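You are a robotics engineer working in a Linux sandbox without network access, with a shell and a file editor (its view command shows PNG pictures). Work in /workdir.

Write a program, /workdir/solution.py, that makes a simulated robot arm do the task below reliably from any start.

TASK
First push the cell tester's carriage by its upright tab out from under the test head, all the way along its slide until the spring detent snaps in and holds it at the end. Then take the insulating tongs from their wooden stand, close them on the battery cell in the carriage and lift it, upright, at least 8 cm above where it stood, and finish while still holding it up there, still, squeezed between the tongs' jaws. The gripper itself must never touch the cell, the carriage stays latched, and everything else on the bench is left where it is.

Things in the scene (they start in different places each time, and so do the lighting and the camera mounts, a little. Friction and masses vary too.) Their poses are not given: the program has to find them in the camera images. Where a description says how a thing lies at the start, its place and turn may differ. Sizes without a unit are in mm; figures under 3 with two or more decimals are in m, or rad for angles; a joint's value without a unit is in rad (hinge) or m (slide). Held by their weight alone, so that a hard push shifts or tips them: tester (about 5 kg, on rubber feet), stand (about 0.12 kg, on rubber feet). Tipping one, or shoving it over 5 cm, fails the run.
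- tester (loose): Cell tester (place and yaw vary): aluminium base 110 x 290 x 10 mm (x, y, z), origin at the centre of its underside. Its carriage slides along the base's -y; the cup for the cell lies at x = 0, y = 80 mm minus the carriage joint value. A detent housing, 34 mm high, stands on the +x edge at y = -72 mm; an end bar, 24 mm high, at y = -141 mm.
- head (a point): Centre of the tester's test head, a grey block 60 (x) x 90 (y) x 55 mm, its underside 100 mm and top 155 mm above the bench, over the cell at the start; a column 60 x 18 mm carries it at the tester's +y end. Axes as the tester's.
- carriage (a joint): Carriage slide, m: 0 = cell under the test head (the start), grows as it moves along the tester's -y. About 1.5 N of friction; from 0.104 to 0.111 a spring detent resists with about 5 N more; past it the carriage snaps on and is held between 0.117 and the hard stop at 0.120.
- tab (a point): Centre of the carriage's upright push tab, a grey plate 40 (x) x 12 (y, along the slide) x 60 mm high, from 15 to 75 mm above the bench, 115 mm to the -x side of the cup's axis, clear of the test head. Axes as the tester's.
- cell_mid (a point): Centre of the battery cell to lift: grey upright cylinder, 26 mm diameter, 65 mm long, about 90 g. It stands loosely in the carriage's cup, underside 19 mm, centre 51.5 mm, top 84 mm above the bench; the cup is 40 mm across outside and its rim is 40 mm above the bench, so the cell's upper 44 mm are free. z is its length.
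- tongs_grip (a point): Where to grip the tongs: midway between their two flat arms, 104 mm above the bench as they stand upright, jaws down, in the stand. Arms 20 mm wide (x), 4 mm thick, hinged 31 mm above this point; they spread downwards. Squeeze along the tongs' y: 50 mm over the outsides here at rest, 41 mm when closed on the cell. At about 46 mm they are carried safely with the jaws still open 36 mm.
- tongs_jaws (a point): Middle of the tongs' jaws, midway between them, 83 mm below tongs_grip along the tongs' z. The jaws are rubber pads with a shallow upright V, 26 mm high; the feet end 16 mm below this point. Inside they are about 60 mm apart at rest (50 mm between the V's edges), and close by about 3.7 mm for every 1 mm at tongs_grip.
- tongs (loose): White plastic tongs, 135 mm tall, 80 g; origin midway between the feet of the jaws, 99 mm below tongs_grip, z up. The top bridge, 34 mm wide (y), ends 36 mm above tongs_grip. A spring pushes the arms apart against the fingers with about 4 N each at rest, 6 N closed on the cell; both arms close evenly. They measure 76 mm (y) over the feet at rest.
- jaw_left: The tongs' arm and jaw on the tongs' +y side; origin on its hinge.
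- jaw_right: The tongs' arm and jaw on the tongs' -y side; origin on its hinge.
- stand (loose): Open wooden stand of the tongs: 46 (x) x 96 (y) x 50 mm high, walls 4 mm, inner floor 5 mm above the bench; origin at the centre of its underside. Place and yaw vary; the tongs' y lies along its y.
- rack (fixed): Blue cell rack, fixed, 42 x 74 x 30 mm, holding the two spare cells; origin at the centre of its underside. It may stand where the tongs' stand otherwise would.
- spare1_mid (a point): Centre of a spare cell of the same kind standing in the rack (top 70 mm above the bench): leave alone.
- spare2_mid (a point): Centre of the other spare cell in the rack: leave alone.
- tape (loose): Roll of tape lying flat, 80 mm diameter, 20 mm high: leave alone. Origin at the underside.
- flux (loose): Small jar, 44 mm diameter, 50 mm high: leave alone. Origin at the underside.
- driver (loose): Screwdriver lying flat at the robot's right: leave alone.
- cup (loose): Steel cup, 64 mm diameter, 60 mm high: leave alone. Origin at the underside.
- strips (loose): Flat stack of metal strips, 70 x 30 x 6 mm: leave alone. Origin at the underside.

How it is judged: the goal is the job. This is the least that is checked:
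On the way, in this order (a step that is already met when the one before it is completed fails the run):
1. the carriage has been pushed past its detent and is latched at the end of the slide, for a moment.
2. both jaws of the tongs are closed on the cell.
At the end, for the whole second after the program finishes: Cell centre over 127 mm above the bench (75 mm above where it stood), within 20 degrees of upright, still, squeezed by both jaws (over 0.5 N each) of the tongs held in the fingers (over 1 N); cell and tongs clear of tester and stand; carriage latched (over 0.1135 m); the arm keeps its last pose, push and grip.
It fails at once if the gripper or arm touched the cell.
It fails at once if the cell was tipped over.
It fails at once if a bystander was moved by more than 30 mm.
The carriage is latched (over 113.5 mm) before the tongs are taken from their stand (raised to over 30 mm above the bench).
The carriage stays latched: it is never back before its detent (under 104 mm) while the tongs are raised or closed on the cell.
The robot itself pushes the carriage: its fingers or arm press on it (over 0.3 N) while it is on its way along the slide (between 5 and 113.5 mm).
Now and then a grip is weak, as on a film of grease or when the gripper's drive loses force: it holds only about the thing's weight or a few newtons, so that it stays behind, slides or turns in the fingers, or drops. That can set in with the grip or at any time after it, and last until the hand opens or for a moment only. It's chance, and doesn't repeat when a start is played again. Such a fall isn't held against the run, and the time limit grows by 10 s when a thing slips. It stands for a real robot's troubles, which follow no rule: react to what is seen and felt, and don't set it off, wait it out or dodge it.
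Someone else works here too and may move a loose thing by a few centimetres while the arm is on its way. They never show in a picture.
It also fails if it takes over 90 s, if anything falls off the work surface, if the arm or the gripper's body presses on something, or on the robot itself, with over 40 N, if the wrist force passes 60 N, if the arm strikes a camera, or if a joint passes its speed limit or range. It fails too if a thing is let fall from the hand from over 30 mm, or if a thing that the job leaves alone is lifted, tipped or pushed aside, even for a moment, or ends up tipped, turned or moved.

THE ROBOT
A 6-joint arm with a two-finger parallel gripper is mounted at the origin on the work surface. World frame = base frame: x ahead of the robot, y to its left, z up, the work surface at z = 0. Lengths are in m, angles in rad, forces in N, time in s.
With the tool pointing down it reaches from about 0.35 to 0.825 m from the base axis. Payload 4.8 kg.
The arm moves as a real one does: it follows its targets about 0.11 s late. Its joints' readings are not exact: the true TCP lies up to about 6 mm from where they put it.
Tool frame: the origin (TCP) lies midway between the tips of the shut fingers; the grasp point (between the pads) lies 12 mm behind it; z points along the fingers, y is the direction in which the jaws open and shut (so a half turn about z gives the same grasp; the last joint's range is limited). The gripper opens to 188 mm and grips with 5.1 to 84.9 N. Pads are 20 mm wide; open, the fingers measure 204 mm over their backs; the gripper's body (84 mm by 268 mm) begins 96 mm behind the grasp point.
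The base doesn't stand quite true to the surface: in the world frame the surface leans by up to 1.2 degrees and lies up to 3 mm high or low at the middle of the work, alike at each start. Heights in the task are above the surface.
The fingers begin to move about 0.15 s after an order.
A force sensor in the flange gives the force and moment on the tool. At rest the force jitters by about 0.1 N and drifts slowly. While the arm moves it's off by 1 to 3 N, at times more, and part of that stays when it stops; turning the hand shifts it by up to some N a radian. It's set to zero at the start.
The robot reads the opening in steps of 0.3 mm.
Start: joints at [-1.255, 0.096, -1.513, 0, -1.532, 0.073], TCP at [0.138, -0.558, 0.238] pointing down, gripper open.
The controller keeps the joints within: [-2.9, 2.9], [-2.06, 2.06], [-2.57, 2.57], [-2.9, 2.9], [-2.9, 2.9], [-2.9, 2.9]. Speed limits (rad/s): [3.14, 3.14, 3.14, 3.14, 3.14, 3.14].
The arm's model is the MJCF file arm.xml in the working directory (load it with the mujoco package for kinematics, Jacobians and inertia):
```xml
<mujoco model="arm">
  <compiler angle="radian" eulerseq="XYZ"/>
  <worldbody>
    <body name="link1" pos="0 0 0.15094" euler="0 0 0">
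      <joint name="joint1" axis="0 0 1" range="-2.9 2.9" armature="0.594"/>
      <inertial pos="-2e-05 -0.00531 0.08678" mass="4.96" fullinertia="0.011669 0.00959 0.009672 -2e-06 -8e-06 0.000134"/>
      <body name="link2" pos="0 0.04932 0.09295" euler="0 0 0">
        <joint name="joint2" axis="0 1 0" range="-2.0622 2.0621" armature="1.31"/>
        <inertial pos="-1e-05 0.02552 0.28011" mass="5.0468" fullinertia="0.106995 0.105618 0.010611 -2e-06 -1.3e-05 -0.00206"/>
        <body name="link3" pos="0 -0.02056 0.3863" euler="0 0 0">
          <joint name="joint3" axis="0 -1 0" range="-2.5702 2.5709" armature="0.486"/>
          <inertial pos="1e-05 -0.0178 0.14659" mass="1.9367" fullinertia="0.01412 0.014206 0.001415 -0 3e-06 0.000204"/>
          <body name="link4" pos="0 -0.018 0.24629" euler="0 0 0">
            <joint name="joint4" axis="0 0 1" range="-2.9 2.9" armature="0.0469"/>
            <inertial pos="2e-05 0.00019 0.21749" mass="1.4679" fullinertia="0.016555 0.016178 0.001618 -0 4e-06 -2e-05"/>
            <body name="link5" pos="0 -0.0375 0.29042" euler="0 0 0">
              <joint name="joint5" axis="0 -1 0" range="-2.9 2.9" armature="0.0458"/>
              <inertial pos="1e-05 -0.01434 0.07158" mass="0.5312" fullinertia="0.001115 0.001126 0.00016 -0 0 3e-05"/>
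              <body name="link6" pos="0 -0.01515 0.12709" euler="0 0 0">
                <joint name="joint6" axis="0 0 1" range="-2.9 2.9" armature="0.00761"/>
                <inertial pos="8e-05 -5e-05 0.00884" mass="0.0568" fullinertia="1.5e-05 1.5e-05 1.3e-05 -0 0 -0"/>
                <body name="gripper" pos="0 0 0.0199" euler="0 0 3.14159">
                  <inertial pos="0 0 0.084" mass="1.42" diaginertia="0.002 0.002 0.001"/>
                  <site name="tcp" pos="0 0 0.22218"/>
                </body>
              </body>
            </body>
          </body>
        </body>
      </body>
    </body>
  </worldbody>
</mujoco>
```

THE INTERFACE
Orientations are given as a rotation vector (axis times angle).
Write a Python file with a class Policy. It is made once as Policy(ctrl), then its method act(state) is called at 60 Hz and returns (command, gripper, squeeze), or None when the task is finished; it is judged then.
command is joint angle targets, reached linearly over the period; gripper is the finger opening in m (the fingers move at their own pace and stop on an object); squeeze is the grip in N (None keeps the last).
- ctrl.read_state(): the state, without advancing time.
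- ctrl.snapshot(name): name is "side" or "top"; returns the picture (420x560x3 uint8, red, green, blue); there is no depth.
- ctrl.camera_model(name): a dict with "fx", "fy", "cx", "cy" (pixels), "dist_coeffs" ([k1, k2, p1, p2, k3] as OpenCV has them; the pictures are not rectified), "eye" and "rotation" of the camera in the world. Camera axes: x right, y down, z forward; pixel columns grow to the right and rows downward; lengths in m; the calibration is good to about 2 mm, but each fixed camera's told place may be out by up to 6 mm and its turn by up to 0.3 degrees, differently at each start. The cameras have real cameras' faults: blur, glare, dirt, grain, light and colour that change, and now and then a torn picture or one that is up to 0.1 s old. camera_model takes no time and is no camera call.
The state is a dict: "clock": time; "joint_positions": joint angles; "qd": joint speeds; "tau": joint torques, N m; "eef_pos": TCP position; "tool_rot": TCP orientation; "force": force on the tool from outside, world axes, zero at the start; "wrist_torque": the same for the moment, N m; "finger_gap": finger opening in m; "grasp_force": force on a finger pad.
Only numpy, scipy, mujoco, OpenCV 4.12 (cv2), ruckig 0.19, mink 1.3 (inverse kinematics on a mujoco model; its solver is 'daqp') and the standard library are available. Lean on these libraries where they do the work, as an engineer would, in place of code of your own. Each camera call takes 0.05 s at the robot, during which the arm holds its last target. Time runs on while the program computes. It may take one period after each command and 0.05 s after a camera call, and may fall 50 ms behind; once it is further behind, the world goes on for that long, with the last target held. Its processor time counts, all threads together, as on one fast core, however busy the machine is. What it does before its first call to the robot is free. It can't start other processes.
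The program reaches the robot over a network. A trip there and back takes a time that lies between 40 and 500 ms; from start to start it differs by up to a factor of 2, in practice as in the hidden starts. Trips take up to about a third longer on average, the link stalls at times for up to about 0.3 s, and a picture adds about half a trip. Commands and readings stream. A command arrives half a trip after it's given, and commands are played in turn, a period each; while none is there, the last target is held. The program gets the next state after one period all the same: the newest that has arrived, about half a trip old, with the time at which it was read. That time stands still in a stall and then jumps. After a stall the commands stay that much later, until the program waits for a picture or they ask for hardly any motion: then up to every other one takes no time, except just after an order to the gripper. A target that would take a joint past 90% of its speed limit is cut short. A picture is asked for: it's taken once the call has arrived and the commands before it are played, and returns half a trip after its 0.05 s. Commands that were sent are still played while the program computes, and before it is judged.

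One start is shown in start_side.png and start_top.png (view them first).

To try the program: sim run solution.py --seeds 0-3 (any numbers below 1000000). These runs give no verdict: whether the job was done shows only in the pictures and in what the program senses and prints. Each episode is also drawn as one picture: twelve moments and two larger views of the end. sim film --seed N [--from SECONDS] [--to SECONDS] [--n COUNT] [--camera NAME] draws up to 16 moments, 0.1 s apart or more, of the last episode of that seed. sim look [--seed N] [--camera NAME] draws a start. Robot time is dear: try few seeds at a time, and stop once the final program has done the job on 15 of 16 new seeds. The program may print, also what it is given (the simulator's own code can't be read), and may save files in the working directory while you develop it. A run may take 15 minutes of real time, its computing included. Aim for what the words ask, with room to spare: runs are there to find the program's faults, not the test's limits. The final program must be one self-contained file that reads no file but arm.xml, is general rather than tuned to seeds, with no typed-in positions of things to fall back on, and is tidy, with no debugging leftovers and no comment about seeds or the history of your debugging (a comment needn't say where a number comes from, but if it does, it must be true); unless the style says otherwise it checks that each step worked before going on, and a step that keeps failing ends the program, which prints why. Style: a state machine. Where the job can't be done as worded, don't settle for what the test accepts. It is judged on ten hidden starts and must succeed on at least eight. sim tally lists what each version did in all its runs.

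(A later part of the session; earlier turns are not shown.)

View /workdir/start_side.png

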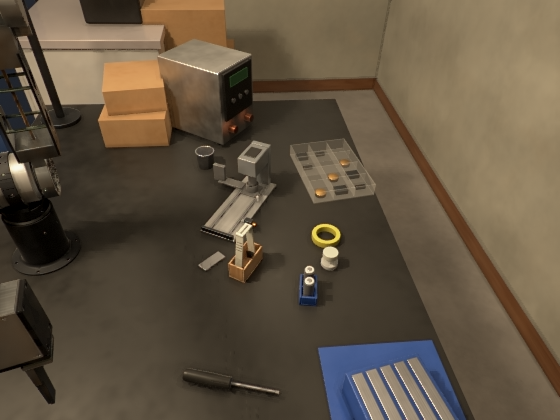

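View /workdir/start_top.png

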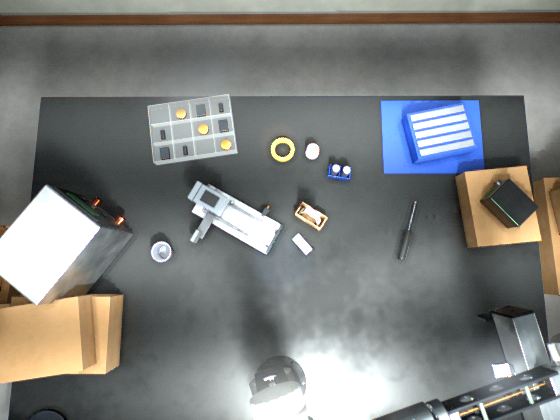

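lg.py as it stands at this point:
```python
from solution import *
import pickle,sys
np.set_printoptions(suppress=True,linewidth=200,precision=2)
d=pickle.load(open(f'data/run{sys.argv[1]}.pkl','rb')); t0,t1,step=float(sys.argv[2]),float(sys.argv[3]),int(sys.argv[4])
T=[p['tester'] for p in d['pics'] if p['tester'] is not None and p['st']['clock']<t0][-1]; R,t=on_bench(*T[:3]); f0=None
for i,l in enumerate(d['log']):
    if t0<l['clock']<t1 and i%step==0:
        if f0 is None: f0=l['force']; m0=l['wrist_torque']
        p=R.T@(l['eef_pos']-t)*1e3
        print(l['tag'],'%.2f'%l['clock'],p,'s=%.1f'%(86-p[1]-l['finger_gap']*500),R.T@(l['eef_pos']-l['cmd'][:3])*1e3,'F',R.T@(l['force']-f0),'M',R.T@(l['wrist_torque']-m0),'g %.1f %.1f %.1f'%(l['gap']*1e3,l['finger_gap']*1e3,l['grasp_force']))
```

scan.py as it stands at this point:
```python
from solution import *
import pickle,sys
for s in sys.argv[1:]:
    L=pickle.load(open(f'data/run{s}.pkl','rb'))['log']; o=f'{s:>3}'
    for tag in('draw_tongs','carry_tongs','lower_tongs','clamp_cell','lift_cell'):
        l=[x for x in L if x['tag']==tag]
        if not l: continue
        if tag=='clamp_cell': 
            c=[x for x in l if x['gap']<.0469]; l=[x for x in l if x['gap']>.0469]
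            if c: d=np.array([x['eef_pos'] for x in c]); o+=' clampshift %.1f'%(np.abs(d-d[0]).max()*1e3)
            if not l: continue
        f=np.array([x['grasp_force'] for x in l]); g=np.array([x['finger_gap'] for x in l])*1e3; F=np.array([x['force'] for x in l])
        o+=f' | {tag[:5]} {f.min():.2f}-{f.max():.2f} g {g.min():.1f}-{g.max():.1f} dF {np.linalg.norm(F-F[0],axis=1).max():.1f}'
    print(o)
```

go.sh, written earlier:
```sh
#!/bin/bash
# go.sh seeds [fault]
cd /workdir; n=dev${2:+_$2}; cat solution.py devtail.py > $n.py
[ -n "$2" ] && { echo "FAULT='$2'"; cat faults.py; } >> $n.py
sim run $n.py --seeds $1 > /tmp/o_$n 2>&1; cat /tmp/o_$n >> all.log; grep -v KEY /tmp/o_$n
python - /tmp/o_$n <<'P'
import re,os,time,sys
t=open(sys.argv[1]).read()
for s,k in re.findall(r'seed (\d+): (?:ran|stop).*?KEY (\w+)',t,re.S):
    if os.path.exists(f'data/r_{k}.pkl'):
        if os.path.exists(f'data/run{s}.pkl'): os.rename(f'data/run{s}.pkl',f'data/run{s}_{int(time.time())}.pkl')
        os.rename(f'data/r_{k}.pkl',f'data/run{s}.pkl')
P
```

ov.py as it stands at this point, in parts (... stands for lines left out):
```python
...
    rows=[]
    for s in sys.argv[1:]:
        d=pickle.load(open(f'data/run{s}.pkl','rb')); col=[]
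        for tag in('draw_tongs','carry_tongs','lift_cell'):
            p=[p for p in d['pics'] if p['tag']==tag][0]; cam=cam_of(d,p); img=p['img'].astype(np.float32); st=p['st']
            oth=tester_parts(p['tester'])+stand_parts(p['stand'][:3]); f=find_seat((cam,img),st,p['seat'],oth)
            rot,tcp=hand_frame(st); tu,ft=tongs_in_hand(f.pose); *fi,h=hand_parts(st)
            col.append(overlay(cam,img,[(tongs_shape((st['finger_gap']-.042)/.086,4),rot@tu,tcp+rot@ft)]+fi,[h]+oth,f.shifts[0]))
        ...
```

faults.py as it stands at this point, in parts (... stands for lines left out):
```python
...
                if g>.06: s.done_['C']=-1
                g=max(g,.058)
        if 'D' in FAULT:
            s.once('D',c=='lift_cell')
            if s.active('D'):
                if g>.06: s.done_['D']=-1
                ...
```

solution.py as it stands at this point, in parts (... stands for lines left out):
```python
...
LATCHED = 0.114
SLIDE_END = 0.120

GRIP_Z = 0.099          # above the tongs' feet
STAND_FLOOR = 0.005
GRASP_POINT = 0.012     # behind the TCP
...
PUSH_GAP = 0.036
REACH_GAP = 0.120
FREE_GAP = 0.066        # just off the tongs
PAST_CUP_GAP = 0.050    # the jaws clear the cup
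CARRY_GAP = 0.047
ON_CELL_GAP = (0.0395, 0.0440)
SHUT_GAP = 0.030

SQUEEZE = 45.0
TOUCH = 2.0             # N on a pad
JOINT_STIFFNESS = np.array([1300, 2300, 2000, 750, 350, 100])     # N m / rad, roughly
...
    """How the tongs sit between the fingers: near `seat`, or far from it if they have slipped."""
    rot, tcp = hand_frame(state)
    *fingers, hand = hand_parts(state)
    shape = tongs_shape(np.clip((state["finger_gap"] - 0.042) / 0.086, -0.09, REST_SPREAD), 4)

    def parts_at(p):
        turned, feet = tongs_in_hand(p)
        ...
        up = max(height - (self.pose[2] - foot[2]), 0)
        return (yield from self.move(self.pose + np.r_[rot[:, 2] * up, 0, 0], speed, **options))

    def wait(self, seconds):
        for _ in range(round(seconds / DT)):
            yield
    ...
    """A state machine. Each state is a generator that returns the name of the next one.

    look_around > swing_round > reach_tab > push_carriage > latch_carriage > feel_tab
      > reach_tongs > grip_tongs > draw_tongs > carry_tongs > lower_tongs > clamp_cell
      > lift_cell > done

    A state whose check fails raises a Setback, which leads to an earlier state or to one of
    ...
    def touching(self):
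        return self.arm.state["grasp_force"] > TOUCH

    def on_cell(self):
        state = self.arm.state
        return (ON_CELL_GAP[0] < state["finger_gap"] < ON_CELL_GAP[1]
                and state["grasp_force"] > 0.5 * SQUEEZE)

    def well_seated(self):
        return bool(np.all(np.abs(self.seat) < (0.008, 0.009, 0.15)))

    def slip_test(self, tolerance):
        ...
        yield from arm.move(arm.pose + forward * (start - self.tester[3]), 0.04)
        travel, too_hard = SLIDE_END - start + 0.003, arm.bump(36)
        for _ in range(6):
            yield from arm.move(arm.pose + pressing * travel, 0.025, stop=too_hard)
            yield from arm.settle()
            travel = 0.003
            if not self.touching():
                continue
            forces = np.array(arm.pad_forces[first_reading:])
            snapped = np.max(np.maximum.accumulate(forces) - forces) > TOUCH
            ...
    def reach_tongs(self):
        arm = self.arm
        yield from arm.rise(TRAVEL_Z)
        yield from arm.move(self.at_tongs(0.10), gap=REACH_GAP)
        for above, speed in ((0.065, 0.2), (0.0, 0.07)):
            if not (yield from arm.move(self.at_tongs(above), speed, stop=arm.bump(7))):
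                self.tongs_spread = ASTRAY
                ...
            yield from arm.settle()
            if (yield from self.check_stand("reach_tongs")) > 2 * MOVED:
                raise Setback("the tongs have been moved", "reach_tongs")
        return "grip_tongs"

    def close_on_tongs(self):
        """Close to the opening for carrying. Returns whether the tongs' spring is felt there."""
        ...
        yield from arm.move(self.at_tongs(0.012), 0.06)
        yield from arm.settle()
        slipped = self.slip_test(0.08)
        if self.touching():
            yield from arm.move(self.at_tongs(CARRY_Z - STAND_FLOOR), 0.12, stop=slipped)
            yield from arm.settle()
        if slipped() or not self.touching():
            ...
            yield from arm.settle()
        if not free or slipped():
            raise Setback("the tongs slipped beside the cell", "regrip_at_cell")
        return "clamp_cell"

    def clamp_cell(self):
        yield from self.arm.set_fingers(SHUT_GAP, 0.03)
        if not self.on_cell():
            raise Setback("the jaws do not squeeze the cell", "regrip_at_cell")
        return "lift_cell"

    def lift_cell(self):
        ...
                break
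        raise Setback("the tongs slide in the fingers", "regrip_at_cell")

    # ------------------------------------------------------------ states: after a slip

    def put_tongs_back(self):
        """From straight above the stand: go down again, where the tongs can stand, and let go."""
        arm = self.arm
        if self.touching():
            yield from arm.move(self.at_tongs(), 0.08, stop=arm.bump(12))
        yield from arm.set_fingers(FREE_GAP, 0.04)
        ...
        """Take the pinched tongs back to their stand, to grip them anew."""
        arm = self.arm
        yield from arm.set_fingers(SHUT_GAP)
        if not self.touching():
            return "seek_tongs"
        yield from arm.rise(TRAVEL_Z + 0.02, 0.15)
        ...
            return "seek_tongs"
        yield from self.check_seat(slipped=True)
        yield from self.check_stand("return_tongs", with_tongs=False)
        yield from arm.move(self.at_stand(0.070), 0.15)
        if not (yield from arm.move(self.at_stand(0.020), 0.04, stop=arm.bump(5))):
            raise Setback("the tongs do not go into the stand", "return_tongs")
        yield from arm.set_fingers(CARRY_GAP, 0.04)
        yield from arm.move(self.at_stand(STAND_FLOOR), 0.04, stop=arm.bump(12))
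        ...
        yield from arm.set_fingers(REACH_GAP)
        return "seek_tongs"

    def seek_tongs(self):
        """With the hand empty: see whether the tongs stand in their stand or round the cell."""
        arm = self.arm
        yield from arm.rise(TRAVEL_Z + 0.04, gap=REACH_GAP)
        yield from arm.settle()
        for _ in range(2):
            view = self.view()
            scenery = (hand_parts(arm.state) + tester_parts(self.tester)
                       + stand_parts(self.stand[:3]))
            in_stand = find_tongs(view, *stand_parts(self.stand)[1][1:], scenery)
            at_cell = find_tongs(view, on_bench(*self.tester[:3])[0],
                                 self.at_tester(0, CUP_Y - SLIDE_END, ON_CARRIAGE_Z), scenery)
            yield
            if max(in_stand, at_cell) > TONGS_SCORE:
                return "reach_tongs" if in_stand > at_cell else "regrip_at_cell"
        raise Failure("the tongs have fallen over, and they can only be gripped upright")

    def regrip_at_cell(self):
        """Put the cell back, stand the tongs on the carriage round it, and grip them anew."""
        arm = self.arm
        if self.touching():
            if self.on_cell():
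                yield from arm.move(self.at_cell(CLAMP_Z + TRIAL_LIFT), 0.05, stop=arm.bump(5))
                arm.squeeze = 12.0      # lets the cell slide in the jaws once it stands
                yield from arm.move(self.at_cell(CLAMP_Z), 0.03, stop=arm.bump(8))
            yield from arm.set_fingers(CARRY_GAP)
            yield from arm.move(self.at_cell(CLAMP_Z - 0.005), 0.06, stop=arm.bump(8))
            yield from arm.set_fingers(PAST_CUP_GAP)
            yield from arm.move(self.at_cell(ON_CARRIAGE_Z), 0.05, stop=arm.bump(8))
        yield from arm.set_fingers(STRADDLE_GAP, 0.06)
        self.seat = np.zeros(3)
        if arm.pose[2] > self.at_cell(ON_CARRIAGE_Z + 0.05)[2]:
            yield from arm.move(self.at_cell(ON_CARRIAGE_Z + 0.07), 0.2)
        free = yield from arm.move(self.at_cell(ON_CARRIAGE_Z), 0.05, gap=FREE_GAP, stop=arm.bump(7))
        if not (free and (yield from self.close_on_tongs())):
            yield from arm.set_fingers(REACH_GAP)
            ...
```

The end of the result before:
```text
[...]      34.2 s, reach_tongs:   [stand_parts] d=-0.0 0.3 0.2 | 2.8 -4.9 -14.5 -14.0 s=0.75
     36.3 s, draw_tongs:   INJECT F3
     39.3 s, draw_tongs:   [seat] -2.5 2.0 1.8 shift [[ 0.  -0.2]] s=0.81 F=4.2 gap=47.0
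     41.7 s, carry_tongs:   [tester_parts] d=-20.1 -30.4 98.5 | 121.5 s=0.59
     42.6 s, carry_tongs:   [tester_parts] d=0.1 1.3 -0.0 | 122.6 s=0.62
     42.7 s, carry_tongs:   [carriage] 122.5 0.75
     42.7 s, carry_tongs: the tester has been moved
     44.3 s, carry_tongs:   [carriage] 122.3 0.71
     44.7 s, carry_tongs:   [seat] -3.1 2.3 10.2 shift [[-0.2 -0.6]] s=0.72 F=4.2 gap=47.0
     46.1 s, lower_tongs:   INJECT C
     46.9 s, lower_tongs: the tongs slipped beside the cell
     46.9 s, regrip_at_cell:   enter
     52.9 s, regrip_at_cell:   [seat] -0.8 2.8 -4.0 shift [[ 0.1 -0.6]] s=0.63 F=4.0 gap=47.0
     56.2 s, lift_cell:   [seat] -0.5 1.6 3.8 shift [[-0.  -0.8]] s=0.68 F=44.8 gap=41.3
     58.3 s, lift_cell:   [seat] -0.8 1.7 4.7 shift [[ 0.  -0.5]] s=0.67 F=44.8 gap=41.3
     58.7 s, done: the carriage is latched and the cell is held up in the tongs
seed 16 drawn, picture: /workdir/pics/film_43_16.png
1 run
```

View /workdir/pics/film_44_15.png

```bash
cd /workdir; python lg.py 14 47 53 10 | cut -c1-12,13-20,50-220 | awk '{print $1,$2,$(NF-2),$(NF-1),$NF}' | head -40; sed -i "s/for tag in('draw_tongs','carry_tongs','lift_cell'):/for tag in('draw_tongs','carry_tongs','lift_cell'):/; s/p=\[p for p in d\['pics'\] if p\['tag'\]==tag\]\[0\]/p=[p for p in d['pics'] if p['tag']==tag][-1]/; s/p\['seat'\],oth)/p['seat'],oth,False)/" ov.py; python ov.py 12 14 15 16
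```

View /workdir/z.png

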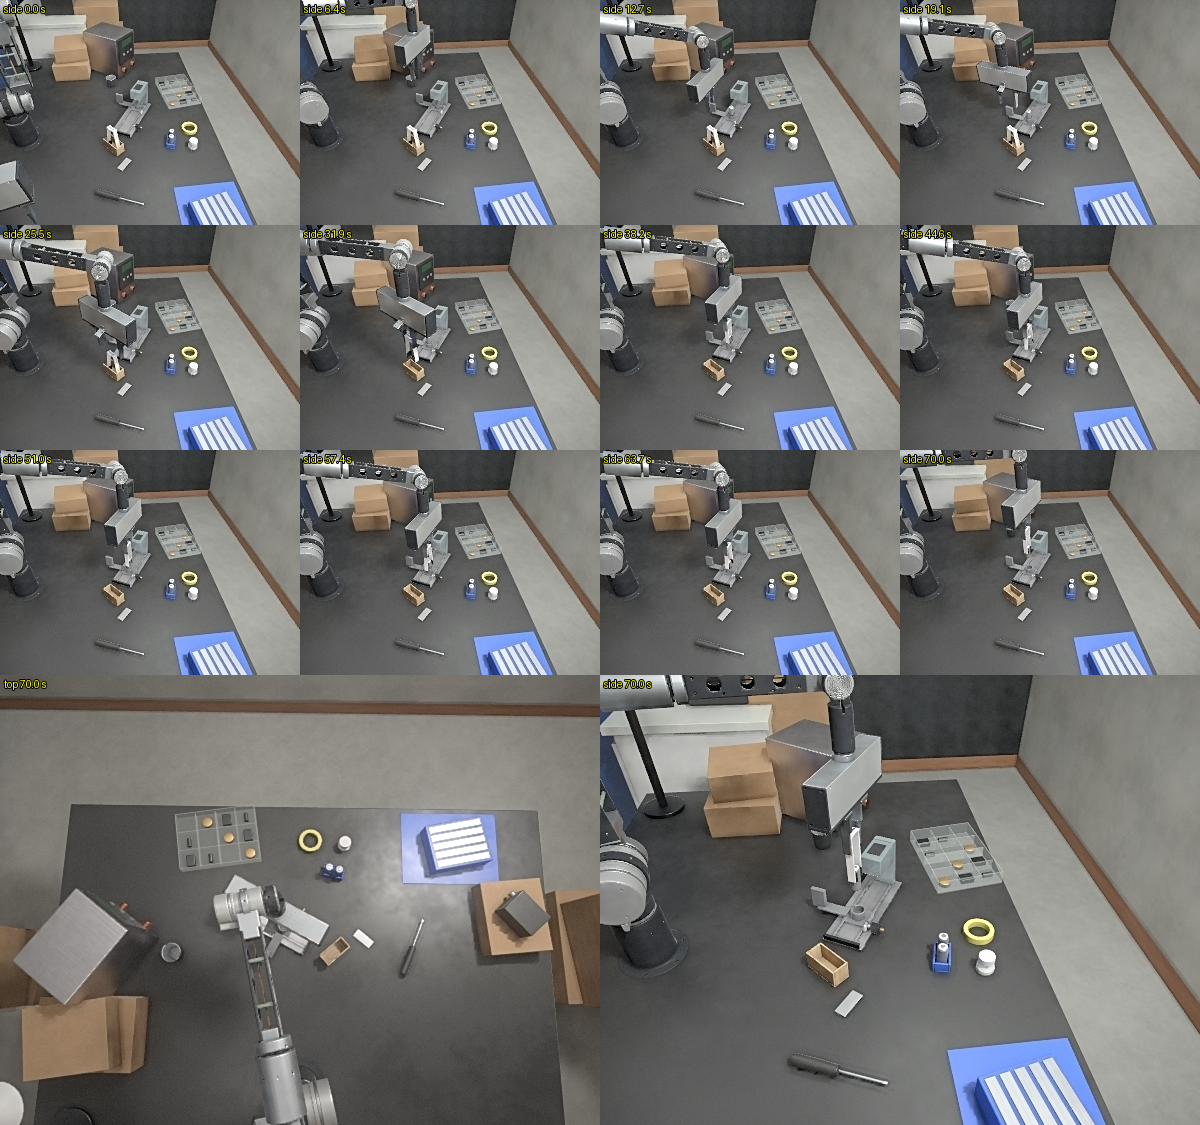

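```text
carry_tongs 47.08 47.0 47.0 4.2
carry_tongs 47.25 47.0 47.0 4.2
carry_tongs 47.42 30.0 43.8 6.1
return_tongs 47.63 30.0 43.2 6.8
return_tongs 47.80 30.0 39.7 45.0
return_tongs 47.97 30.0 39.7 45.0
return_tongs 48.13 30.0 39.7 45.0
return_tongs 48.30 30.0 39.7 45.0
return_tongs 48.47 30.0 39.7 45.0
return_tongs 48.63 30.0 39.7 45.0
return_tongs 48.80 30.0 39.7 45.0
return_tongs 48.97 30.0 39.7 45.0
return_tongs 49.13 30.0 39.7 45.0
return_tongs 49.30 30.0 39.7 45.0
return_tongs 49.47 30.0 39.7 45.0
return_tongs 49.63 30.0 39.7 45.0
return_tongs 49.80 30.0 39.7 45.0
return_tongs 49.97 30.0 39.7 45.0
return_tongs 50.13 30.0 39.7 45.0
return_tongs 50.30 30.0 39.7 45.0
return_tongs 50.47 30.0 39.7 45.0
return_tongs 51.73 30.0 39.7 45.0
return_tongs 51.89 30.0 39.7 45.0
return_tongs 52.06 30.0 39.7 45.0
return_tongs 52.23 30.0 39.7 45.0
return_tongs 52.39 30.0 39.7 45.0
return_tongs 52.56 30.0 39.7 45.0
return_tongs 52.73 30.0 39.7 45.0
return_tongs 52.89 30.0 39.7 45.0
```

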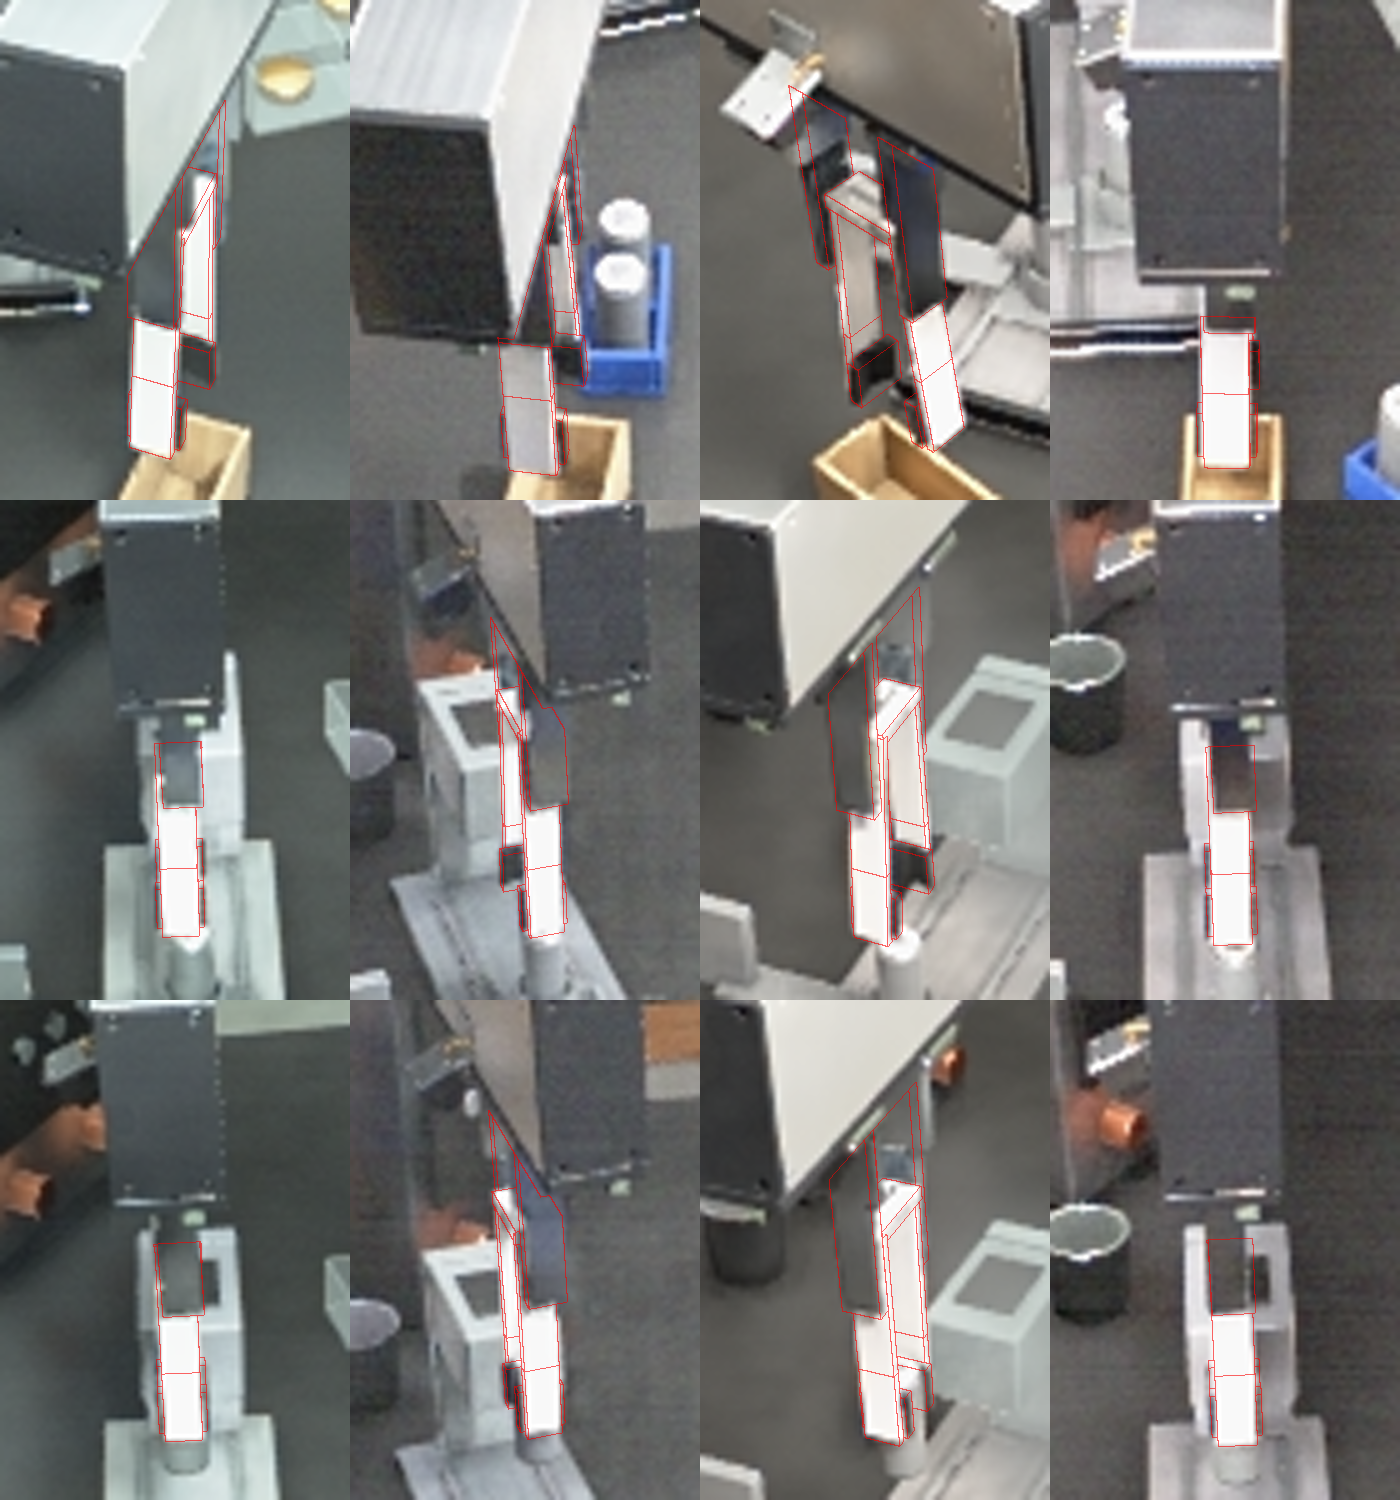

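```bash
cd /workdir; python - <<'E'
t=open('solution.py').read()
def rep(a,b,c=1):
    global t
    assert a in t,a
    t=t.replace(a,b)
rep("GRIP_Z = 0.099          # above the tongs' feet","GRIP_Z = 0.095          # above the tongs' feet; a little low, for more leverage on the jaws")
rep("PAST_CUP_GAP = 0.050 ","PAST_CUP_GAP = 0.051 ")
rep("CARRY_GAP = 0.047\n","CARRY_GAP = 0.0475\n")
rep("ON_CELL_GAP = (0.0395, 0.0440)","ON_CELL_GAP = (0.0402, 0.0440)      # empty jaws shut further")
rep("SQUEEZE = 45.0","SQUEEZE = 55.0")
rep('''    shape = tongs_shape(np.clip((state["finger_gap"] - 0.042) / 0.086, -0.09, REST_SPREAD), 4)
''','''    spread = np.interp(state["finger_gap"], (0.039, 0.042, 0.054), (-0.08, 0, REST_SPREAD))
    shape = tongs_shape(spread, 4)
''')
a=t.index("    def wait(self"); b=t.index("    def give(")
t=t[:a]+'''    def steady(self, reading, tolerance, arrived, patience):
        """Wait until arrived() and a reading has stood for 0.1 s, by the robot's own clock."""
        start = since = self.state["clock"]
        value = reading()
        while self.state["clock"] < start + patience:
            yield
            if np.linalg.norm(reading() - value) > tolerance or not arrived():
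                value, since = reading(), self.state["clock"]
            if self.state["clock"] > since + 0.1:
                return

    def settle(self, patience=1.5):
        def arrived():
            return np.linalg.norm(self.state["eef_pos"] - self.pose[:3]) < 0.002

        yield from self.steady(lambda: self.state["eef_pos"], 0.0003, arrived, patience)

    def set_fingers(self, gap, speed=0.12):
        """Open or close the fingers and wait until they stand, there or on something."""
        def arrived():
            error = self.state["finger_gap"] - gap
            return abs(error) < 0.0006 or (error > 0 and self.state["grasp_force"] > 0.9 * self.squeeze)

        for self.gap in np.linspace(self.gap, gap, int(abs(gap - self.gap) / speed / DT) + 2):
            yield
        yield from self.steady(lambda: self.state["finger_gap"], 0.0004, arrived, 1.3)

'''+t[b:]
rep('''stop=too_hard)
            yield from arm.settle()''','''stop=too_hard)
            yield from arm.settle(patience=0.6)''')
rep('''    def on_cell(self):''','''    def tongs_in_fingers(self):
        """However weakly they are held."""
        state = self.arm.state
        return state["grasp_force"] > 0.2 or state["finger_gap"] > self.arm.gap + 0.003

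    def on_cell(self):''')
rep("(0.008, 0.009, 0.15)","(0.008, 0.008, 0.15)")
a=t.index("        for above, speed in ((0.065"); b=t.index('        return "grip_tongs"')
t=t[:a]+'''        yield from arm.move(self.at_tongs(0.070), 0.2)
        yield from self.expect_tongs()
        if not (yield from arm.move(self.at_tongs(), 0.07, stop=arm.bump(7))):
            self.tongs_spread = ASTRAY
            raise Setback("the fingers came down on something", "reach_tongs")
        yield from self.expect_tongs()
        return "grip_tongs"

    def expect_tongs(self):
        yield from self.arm.settle()
        if (yield from self.check_stand("reach_tongs")) > 2 * MOVED:
            raise Setback("the tongs have been moved", "reach_tongs")
'''+t[b+len('        return "grip_tongs"\n'):]
rep("self.at_tongs(0.10), gap","self.at_tongs(0.11), gap")
a=t.index('        return "lift_cell"'); b=t.index("    # ------------------------------------------------------------ states: after a slip")
t=t[:a]+'''        return "try_lift"

    def raise_cell(self, height):
        """Lift the clamped cell to a height. Returns whether the tongs kept their seat."""
        yield from self.arm.move(self.at_cell(CLAMP_Z + height), 0.10,
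                                 stop=lambda: not self.on_cell())
        yield from self.arm.settle()
        shifted = yield from self.check_seat(slipped=True)
        if not self.on_cell():
            raise Setback("the jaws have lost their grip on the cell", "regrip_at_cell")
        return shifted < 0.007

    def try_lift(self):
        if not (yield from self.raise_cell(TRIAL_LIFT)):
            raise Setback("the tongs and the cell stayed behind", "regrip_at_cell")
        return "lift_cell"

    def lift_cell(self):
        if not (yield from self.raise_cell(LIFT)):
            raise Setback("the tongs slid in the fingers",
                          "lift_cell" if self.seat[1] < 0.010 else "regrip_at_cell")
        return "done"

'''+t[b:]
rep("clamp_cell\n      > lift_cell > done","clamp_cell\n      > try_lift > lift_cell > done")
rep('''        if self.touching():
            yield from arm.move(self.at_tongs(), 0.08''','''        if self.tongs_in_fingers():
            yield from arm.move(self.at_tongs(), 0.08''')
rep('''        if not self.touching():
            return "seek_tongs"''','''        if not self.tongs_in_fingers():
            return "seek_tongs"''')
rep('''0.070), 0.15)
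''','''0.070), 0.15)
        yield from arm.settle()
''')
a=t.index("    def seek_tongs"); b=t.index("        yield from arm.set_fingers(STRADDLE_GAP, 0.06)")
t=t[:a]+'''    def seek_tongs(self):
        """With the hand empty: see whether the tongs stand in their stand or round the cell."""
        yield from self.arm.rise(TRAVEL_Z, gap=REACH_GAP)
        if (yield from self.tongs_seen(*stand_parts(self.stand)[1][1:])):
            return "reach_tongs"
        yield from self.arm.move(self.at_tab(TRAVEL_Z + 0.04))      # out of the camera's way
        if (yield from self.tongs_seen(*stand_parts(self.stand)[1][1:])):
            return "reach_tongs"
        feet = self.at_tester(0, CUP_Y - SLIDE_END, ON_CARRIAGE_Z)
        if (yield from self.tongs_seen(on_bench(*self.tester[:3])[0], feet)):
            return "regrip_at_cell"
        raise Failure("the tongs have fallen, and stand neither in the stand nor round the cell")

    def tongs_seen(self, rot, feet):
        yield from self.arm.settle()
        view = self.view()
        others = hand_parts(self.arm.state) + tester_parts(self.tester) + stand_parts(self.stand[:3])
        return find_tongs(view, rot, feet, others) > TONGS_SCORE

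    def regrip_at_cell(self):
        """Put the cell back, stand the tongs on the carriage round it, and grip them anew."""
        arm = self.arm
        if self.on_cell():
            if not (yield from arm.move(self.at_cell(CLAMP_Z + TRIAL_LIFT), 0.05, stop=arm.bump(6))):
                raise Setback("the cell does not go back into the cup", "lift_cell")
            arm.squeeze = 15.0      # lets the cell slide in the jaws once it stands
            yield from arm.move(self.at_cell(CLAMP_Z), 0.03, stop=arm.bump(8))
        if self.tongs_in_fingers():
            yield from arm.set_fingers(CARRY_GAP)
            if not (yield from arm.move(self.at_cell(CLAMP_Z), 0.06, stop=arm.bump(8))):
                raise Failure("something lies on the cup: the cell has fallen")
            yield from arm.set_fingers(PAST_CUP_GAP)
            yield from arm.move(self.at_cell(ON_CARRIAGE_Z), 0.05, stop=arm.bump(8))
'''+t[b:]
rep('''        if not (yield from arm.move(self.at_cell(CLAMP_Z), 0.06, stop=arm.bump(8))):
                raise Failure("something lies on the cup: the cell has fallen")''','''        yield from arm.move(self.at_cell(CLAMP_Z), 0.06, stop=arm.bump(8))''')
open('solution.py','w').write(t)
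E
sed -i "s/s.once('D',c=='lift_cell')/s.once('D',c=='try_lift')/" faults.py; sed -i "s/'lift_cell'):/'try_lift','lift_cell'):/" scan.py
./go.sh 100-107 | grep -v -E "_parts\] d=-?[0-2]\.[0-9] -?[0-2]\.[0-9] |F at peak|\[carriage|drawn|printed"; python scan.py 100 101 102 103 104 105 106 107
```

```text
seed 100: ran (43.92 s, 3.43 s of it while the program computed)
  peaks (forces smoothed over 0.04 s; joint_speed as a share of its limit): {'wrist_N': 22.34, 'joint_speed': 0.52}
      1.4 s, look_around:   tester 531.1 180.0 -546.6 0.1 0.82 [ 0.  0. -0. -0.] stand 626.7 -202.2 244.1 1.5 -3.1 -2.5 1.9 0.78
     16.0 s, feel_tab:   peak push 22.8, at stop 10.0
     21.6 s, reach_tongs:   offset 3.0 5.5 0.0
     32.3 s, draw_tongs:   [seat] 0.1 -0.6 7.7 shift [[ 1.1 -0.7]] s=0.56 F=3.8 gap=47.7
     35.7 s, carry_tongs:   [seat] 0.5 -1.0 -14.7 shift [[-0.4  0.4]] s=0.68 F=3.8 gap=47.7
     39.9 s, try_lift:   [seat] -1.0 -0.4 -19.4 shift [[-0.2  0.5]] s=0.69 F=55.0 gap=41.0
     42.1 s, lift_cell:   [seat] -1.6 0.5 -26.5 shift [[-0.2  0.3]] s=0.62 F=55.0 gap=41.0
     42.5 s, done: the carriage is latched and the cell is held up in the tongs
seed 101: ran (45.93 s, 4.64 s of it while the program computed)
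  peaks (forces smoothed over 0.04 s; joint_speed as a share of its limit): {'wrist_N': 24.0, 'joint_speed': 0.52}
      1.4 s, look_around:   tester 610.8 230.1 198.8 0.8 0.86 [-0.  0. -0. -0.] stand 466.4 -158.8 743.4 -2.3 -1.9 -12.7 1.3 0.71
     18.1 s, feel_tab:   peak push 20.2, at stop 12.8
     24.1 s, reach_tongs:   offset 0.7 -1.2 0.0
     34.6 s, draw_tongs:   [seat] 1.2 -3.0 -0.8 shift [[1.1 0.7]] s=0.58 F=3.7 gap=47.7
     37.7 s, carry_tongs:   [seat] 0.6 -0.1 -18.0 shift [[0.6 0. ]] s=0.86 F=3.7 gap=47.7
     42.0 s, try_lift:   [seat] 0.8 1.1 -10.5 shift [[ 0.9 -0.2]] s=0.79 F=55.0 gap=41.0
     44.1 s, lift_cell:   [seat] 0.8 0.6 -14.1 shift [[ 0.5 -0.1]] s=0.87 F=55.0 gap=41.0
     44.5 s, done: the carriage is latched and the cell is held up in the tongs
seed 102: ran (48.95 s, 5.21 s of it while the program computed)
  peaks (forces smoothed over 0.04 s; joint_speed as a share of its limit): {'wrist_N': 22.42, 'joint_speed': 0.52}
      1.8 s, look_around:   tester 555.1 216.9 -131.5 -0.3 0.80 [ 0.  0. -0.  0.] stand 493.6 -143.0 -470.2 3.5 -3.3 2.8 -0.4 0.75
     19.2 s, feel_tab:   peak push 21.4, at stop 11.7
     25.4 s, reach_tongs:   offset -4.0 -3.8 0.0
     36.5 s, draw_tongs:   [seat] -4.0 2.9 -5.8 shift [[-0.4  0.3]] s=0.66 F=3.7 gap=47.7
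     40.5 s, carry_tongs:   [seat] -2.6 0.8 9.5 shift [[-0.8  0.1]] s=0.78 F=3.7 gap=47.7
     45.0 s, try_lift:   [seat] -1.2 3.3 12.1 shift [[-1.1 -0.3]] s=0.55 F=54.9 gap=41.0
     47.2 s, lift_cell:   [seat] -1.4 1.0 20.1 shift [[-1.   0.2]] s=0.74 F=54.9 gap=41.0
     47.5 s, done: the carriage is latched and the cell is held up in the tongs
seed 103: ran (46.78 s, 3.72 s of it while the program computed)
  peaks (forces smoothed over 0.04 s; joint_speed as a share of its limit): {'wrist_N': 22.42, 'joint_speed': 0.52}
      1.4 s, look_around:   tester 566.6 234.7 66.8 -0.2 0.79 [-0. -0.  0. -0.] stand 375.9 -310.6 -66.1 -0.8 -4.6 20.4 1.6 0.77
     17.6 s, feel_tab:   peak push 20.9, at stop 13.1
     23.7 s, reach_tongs:   offset 3.1 -16.7 0.0
     34.8 s, draw_tongs:   [seat] -0.4 -0.6 -7.7 shift [[-0.6 -0.1]] s=0.54 F=5.6 gap=47.7
     38.4 s, carry_tongs:   [seat] -0.5 -1.6 15.0 shift [[ 0.  -0.2]] s=0.66 F=5.6 gap=47.7
     42.7 s, try_lift:   [seat] 0.0 1.5 18.8 shift [[ 0.1 -0.2]] s=0.66 F=54.9 gap=41.0
     45.0 s, lift_cell:   [seat] 1.0 0.2 10.8 shift [[-0.3 -0.1]] s=0.76 F=54.9 gap=41.0
     45.3 s, done: the carriage is latched and the cell is held up in the tongs
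seed 104: ran (46.04 s, 3.57 s of it while the program computed)
  peaks (forces smoothed over 0.04 s; joint_speed as a share of its limit): {'wrist_N': 20.51, 'joint_speed': 0.52}
      1.6 s, look_around:   tester 560.2 239.2 -216.3 0.1 0.82 [ 0.  0. -0.  0.] stand 507.5 -89.9 -261.9 -0.9 -1.8 8.2 -0.6 0.74
     17.4 s, feel_tab:   peak push 19.7, at stop 8.9
     23.4 s, reach_tongs:   offset 6.0 -4.7 0.0
     34.0 s, draw_tongs:   [seat] 0.7 2.5 1.9 shift [[-0.5 -1. ]] s=0.66 F=3.8 gap=47.7
     37.8 s, carry_tongs:   [seat] 0.8 0.7 2.8 shift [[-0.6  0.1]] s=0.76 F=3.8 gap=47.7
     42.1 s, try_lift:   [seat] 0.8 1.3 13.8 shift [[-0.3  0.2]] s=0.46 F=54.8 gap=41.0
     44.2 s, lift_cell:   [seat] -0.2 0.3 1.6 shift [[-0.7  0.2]] s=0.59 F=54.8 gap=41.0
     44.6 s, done: the carriage is latched and the cell is held up in the tongs
seed 105: ran (44.39 s, 3.51 s of it while the program computed)
  peaks (forces smoothed over 0.04 s; joint_speed as a share of its limit): {'wrist_N': 24.64, 'joint_speed': 0.52}
      1.2 s, look_around:   tester 597.3 159.5 144.7 0.0 0.61 [-0. -0.  0. -0.] stand 670.8 -235.7 136.2 -1.3 -1.7 -8.7 -2.1 0.78
     16.3 s, feel_tab:   peak push 21.9, at stop 5.7
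     21.9 s, reach_tongs:   offset -2.3 -6.8 0.0
     32.3 s, draw_tongs:   [seat] 3.6 3.1 25.5 shift [[0.2 0.1]] s=0.55 F=3.8 gap=47.7
     36.2 s, carry_tongs:   [seat] 1.9 1.0 26.1 shift [[ 0.2 -0.3]] s=0.84 F=3.8 gap=47.7
     40.3 s, try_lift:   [seat] 0.3 2.7 16.9 shift [[ 0.4 -0.1]] s=0.66 F=54.9 gap=41.0
     42.6 s, lift_cell:   [seat] 1.3 4.6 16.3 shift [[ 0.6 -0.3]] s=0.64 F=54.9 gap=41.0
     43.0 s, done: the carriage is latched and the cell is held up in the tongs
seed 106: ran (42.78 s, 3.59 s of it while the program computed)
  peaks (forces smoothed over 0.04 s; joint_speed as a share of its limit): {'wrist_N': 24.81, 'joint_speed': 0.72}
      1.2 s, look_around:   tester 587.3 109.4 378.8 0.6 0.80 [ 0.  0. -0.  0.] stand 478.1 -295.5 365.0 0.5 -2.7 -10.3 -0.7 0.78
     16.1 s, feel_tab:   peak push 21.7, at stop 11.3
     21.1 s, reach_tongs:   offset -1.7 2.9 0.0
     31.2 s, draw_tongs:   [seat] -0.3 -0.9 17.6 shift [[-0.1 -0.6]] s=0.65 F=3.9 gap=47.7
     34.8 s, carry_tongs:   [seat] -0.4 -2.2 10.0 shift [[-0.4  0.2]] s=0.56 F=3.9 gap=47.7
     39.0 s, try_lift:   [seat] -0.3 -1.2 23.2 shift [[-0.1  0.3]] s=0.67 F=54.8 gap=41.3
     41.0 s, lift_cell:   [seat] -0.4 1.0 29.7 shift [[-0.5  0.2]] s=0.48 F=54.8 gap=41.3
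     41.4 s, done: the carriage is latched and the cell is held up in the tongs
seed 107: ran (43.67 s, 3.5 s of it while the program computed)
  peaks (forces smoothed over 0.04 s; joint_speed as a share of its limit): {'wrist_N': 24.21, 'joint_speed': 0.52}
      1.1 s, look_around:   tester 533.0 215.0 107.0 0.2 0.83 [-0.  0. -0. -0.] stand 418.4 -254.2 -423.4 1.5 -4.1 16.6 -4.1 0.76
     15.8 s, feel_tab:   peak push 22.8, at stop 6.1
     21.4 s, reach_tongs:   offset 1.5 4.7 0.0
     31.9 s, draw_tongs:   [seat] -3.2 3.5 18.8 shift [[ 1.4 -2.3]] s=0.75 F=3.8 gap=47.7
     35.9 s, carry_tongs:   [seat] -3.1 1.9 1.9 shift [[-0.  -0.2]] s=0.80 F=3.8 gap=47.7
     40.0 s, try_lift:   [seat] -4.2 2.9 0.6 shift [[ 0.3 -0.4]] s=0.54 F=54.9 gap=41.0
     42.0 s, lift_cell:   [seat] -3.4 1.5 2.7 shift [[-0.1 -0.1]] s=0.84 F=54.9 gap=41.0
     42.3 s, done: the carriage is latched and the cell is held up in the tongs
8 run
100 | draw_ 3.82-4.38 g 47.7-47.7 dF 2.6 | carry 3.82-3.82 g 47.7-47.7 dF 5.6 | lower 3.82-3.82 g 47.7-47.7 dF 2.6 clampshift 0.1 | clamp 3.82-3.82 g 47.7-47.7 dF 0.5 | try_l 54.97-54.98 g 41.0-41.0 dF 2.4 | lift_ 54.98-54.98 g 41.0-41.0 dF 2.2
101 | draw_ 3.73-3.97 g 47.7-47.7 dF 2.2 | carry 3.73-3.73 g 47.7-47.7 dF 6.5 | lower 3.73-3.73 g 47.7-47.7 dF 1.8 clampshift 0.5 | clamp 3.73-3.73 g 47.7-47.7 dF 0.5 | try_l 54.98-54.99 g 41.0-41.0 dF 4.3 | lift_ 54.99-54.99 g 41.0-41.0 dF 1.7
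102 | draw_ 3.58-3.83 g 47.7-47.7 dF 2.8 | carry 3.71-3.71 g 47.7-47.7 dF 6.4 | lower 3.71-3.71 g 47.7-47.7 dF 2.3 clampshift 0.9 | clamp 3.71-3.71 g 47.7-47.7 dF 0.5 | try_l 54.87-54.87 g 41.0-41.0 dF 4.0 | lift_ 54.87-54.87 g 41.0-41.0 dF 2.2
103 | draw_ 5.58-5.63 g 47.7-47.7 dF 1.8 | carry 5.59-5.64 g 47.7-47.7 dF 6.7 | lower 5.62-5.63 g 47.7-47.7 dF 2.7 clampshift 0.1 | clamp 5.63-5.63 g 47.7-47.7 dF 0.6 | try_l 54.88-54.90 g 41.0-41.0 dF 3.3 | lift_ 54.89-54.89 g 41.0-41.0 dF 2.8
104 | draw_ 3.75-3.76 g 47.7-47.7 dF 2.1 | carry 3.76-3.76 g 47.7-47.7 dF 7.5 | lower 3.76-3.76 g 47.7-47.7 dF 2.1 clampshift 0.2 | clamp 3.76-3.76 g 47.7-47.7 dF 0.2 | try_l 54.82-54.85 g 41.0-41.0 dF 3.7 | lift_ 54.85-54.85 g 41.0-41.0 dF 1.9
105 | draw_ 3.83-3.83 g 47.7-47.7 dF 2.3 | carry 3.83-3.83 g 47.7-47.7 dF 6.7 | lower 3.83-3.83 g 47.7-47.7 dF 1.9 clampshift 0.2 | clamp 3.83-3.83 g 47.7-47.7 dF 0.4 | try_l 54.85-54.87 g 41.0-41.0 dF 3.9 | lift_ 54.87-54.87 g 41.0-41.0 dF 2.3
106 | draw_ 3.68-4.26 g 47.7-47.7 dF 2.2 | carry 3.88-3.88 g 47.7-47.7 dF 5.1 | lower 3.88-3.88 g 47.7-47.7 dF 2.1 clampshift 0.9 | clamp 3.88-3.88 g 47.7-47.7 dF 0.6 | try_l 54.78-54.79 g 41.3-41.3 dF 1.9 | lift_ 54.78-54.78 g 41.3-41.3 dF 2.2
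107 | draw_ 3.76-5.14 g 47.7-47.7 dF 3.1 | carry 3.76-3.77 g 47.7-47.7 dF 7.0 | lower 3.76-3.76 g 47.7-47.7 dF 1.4 clampshift 0.5 | clamp 3.76-3.76 g 47.7-47.7 dF 0.6 | try_l 54.91-54.92 g 41.0-41.0 dF 2.9 | lift_ 54.91-54.91 g 41.0-41.0 dF 2.2
```

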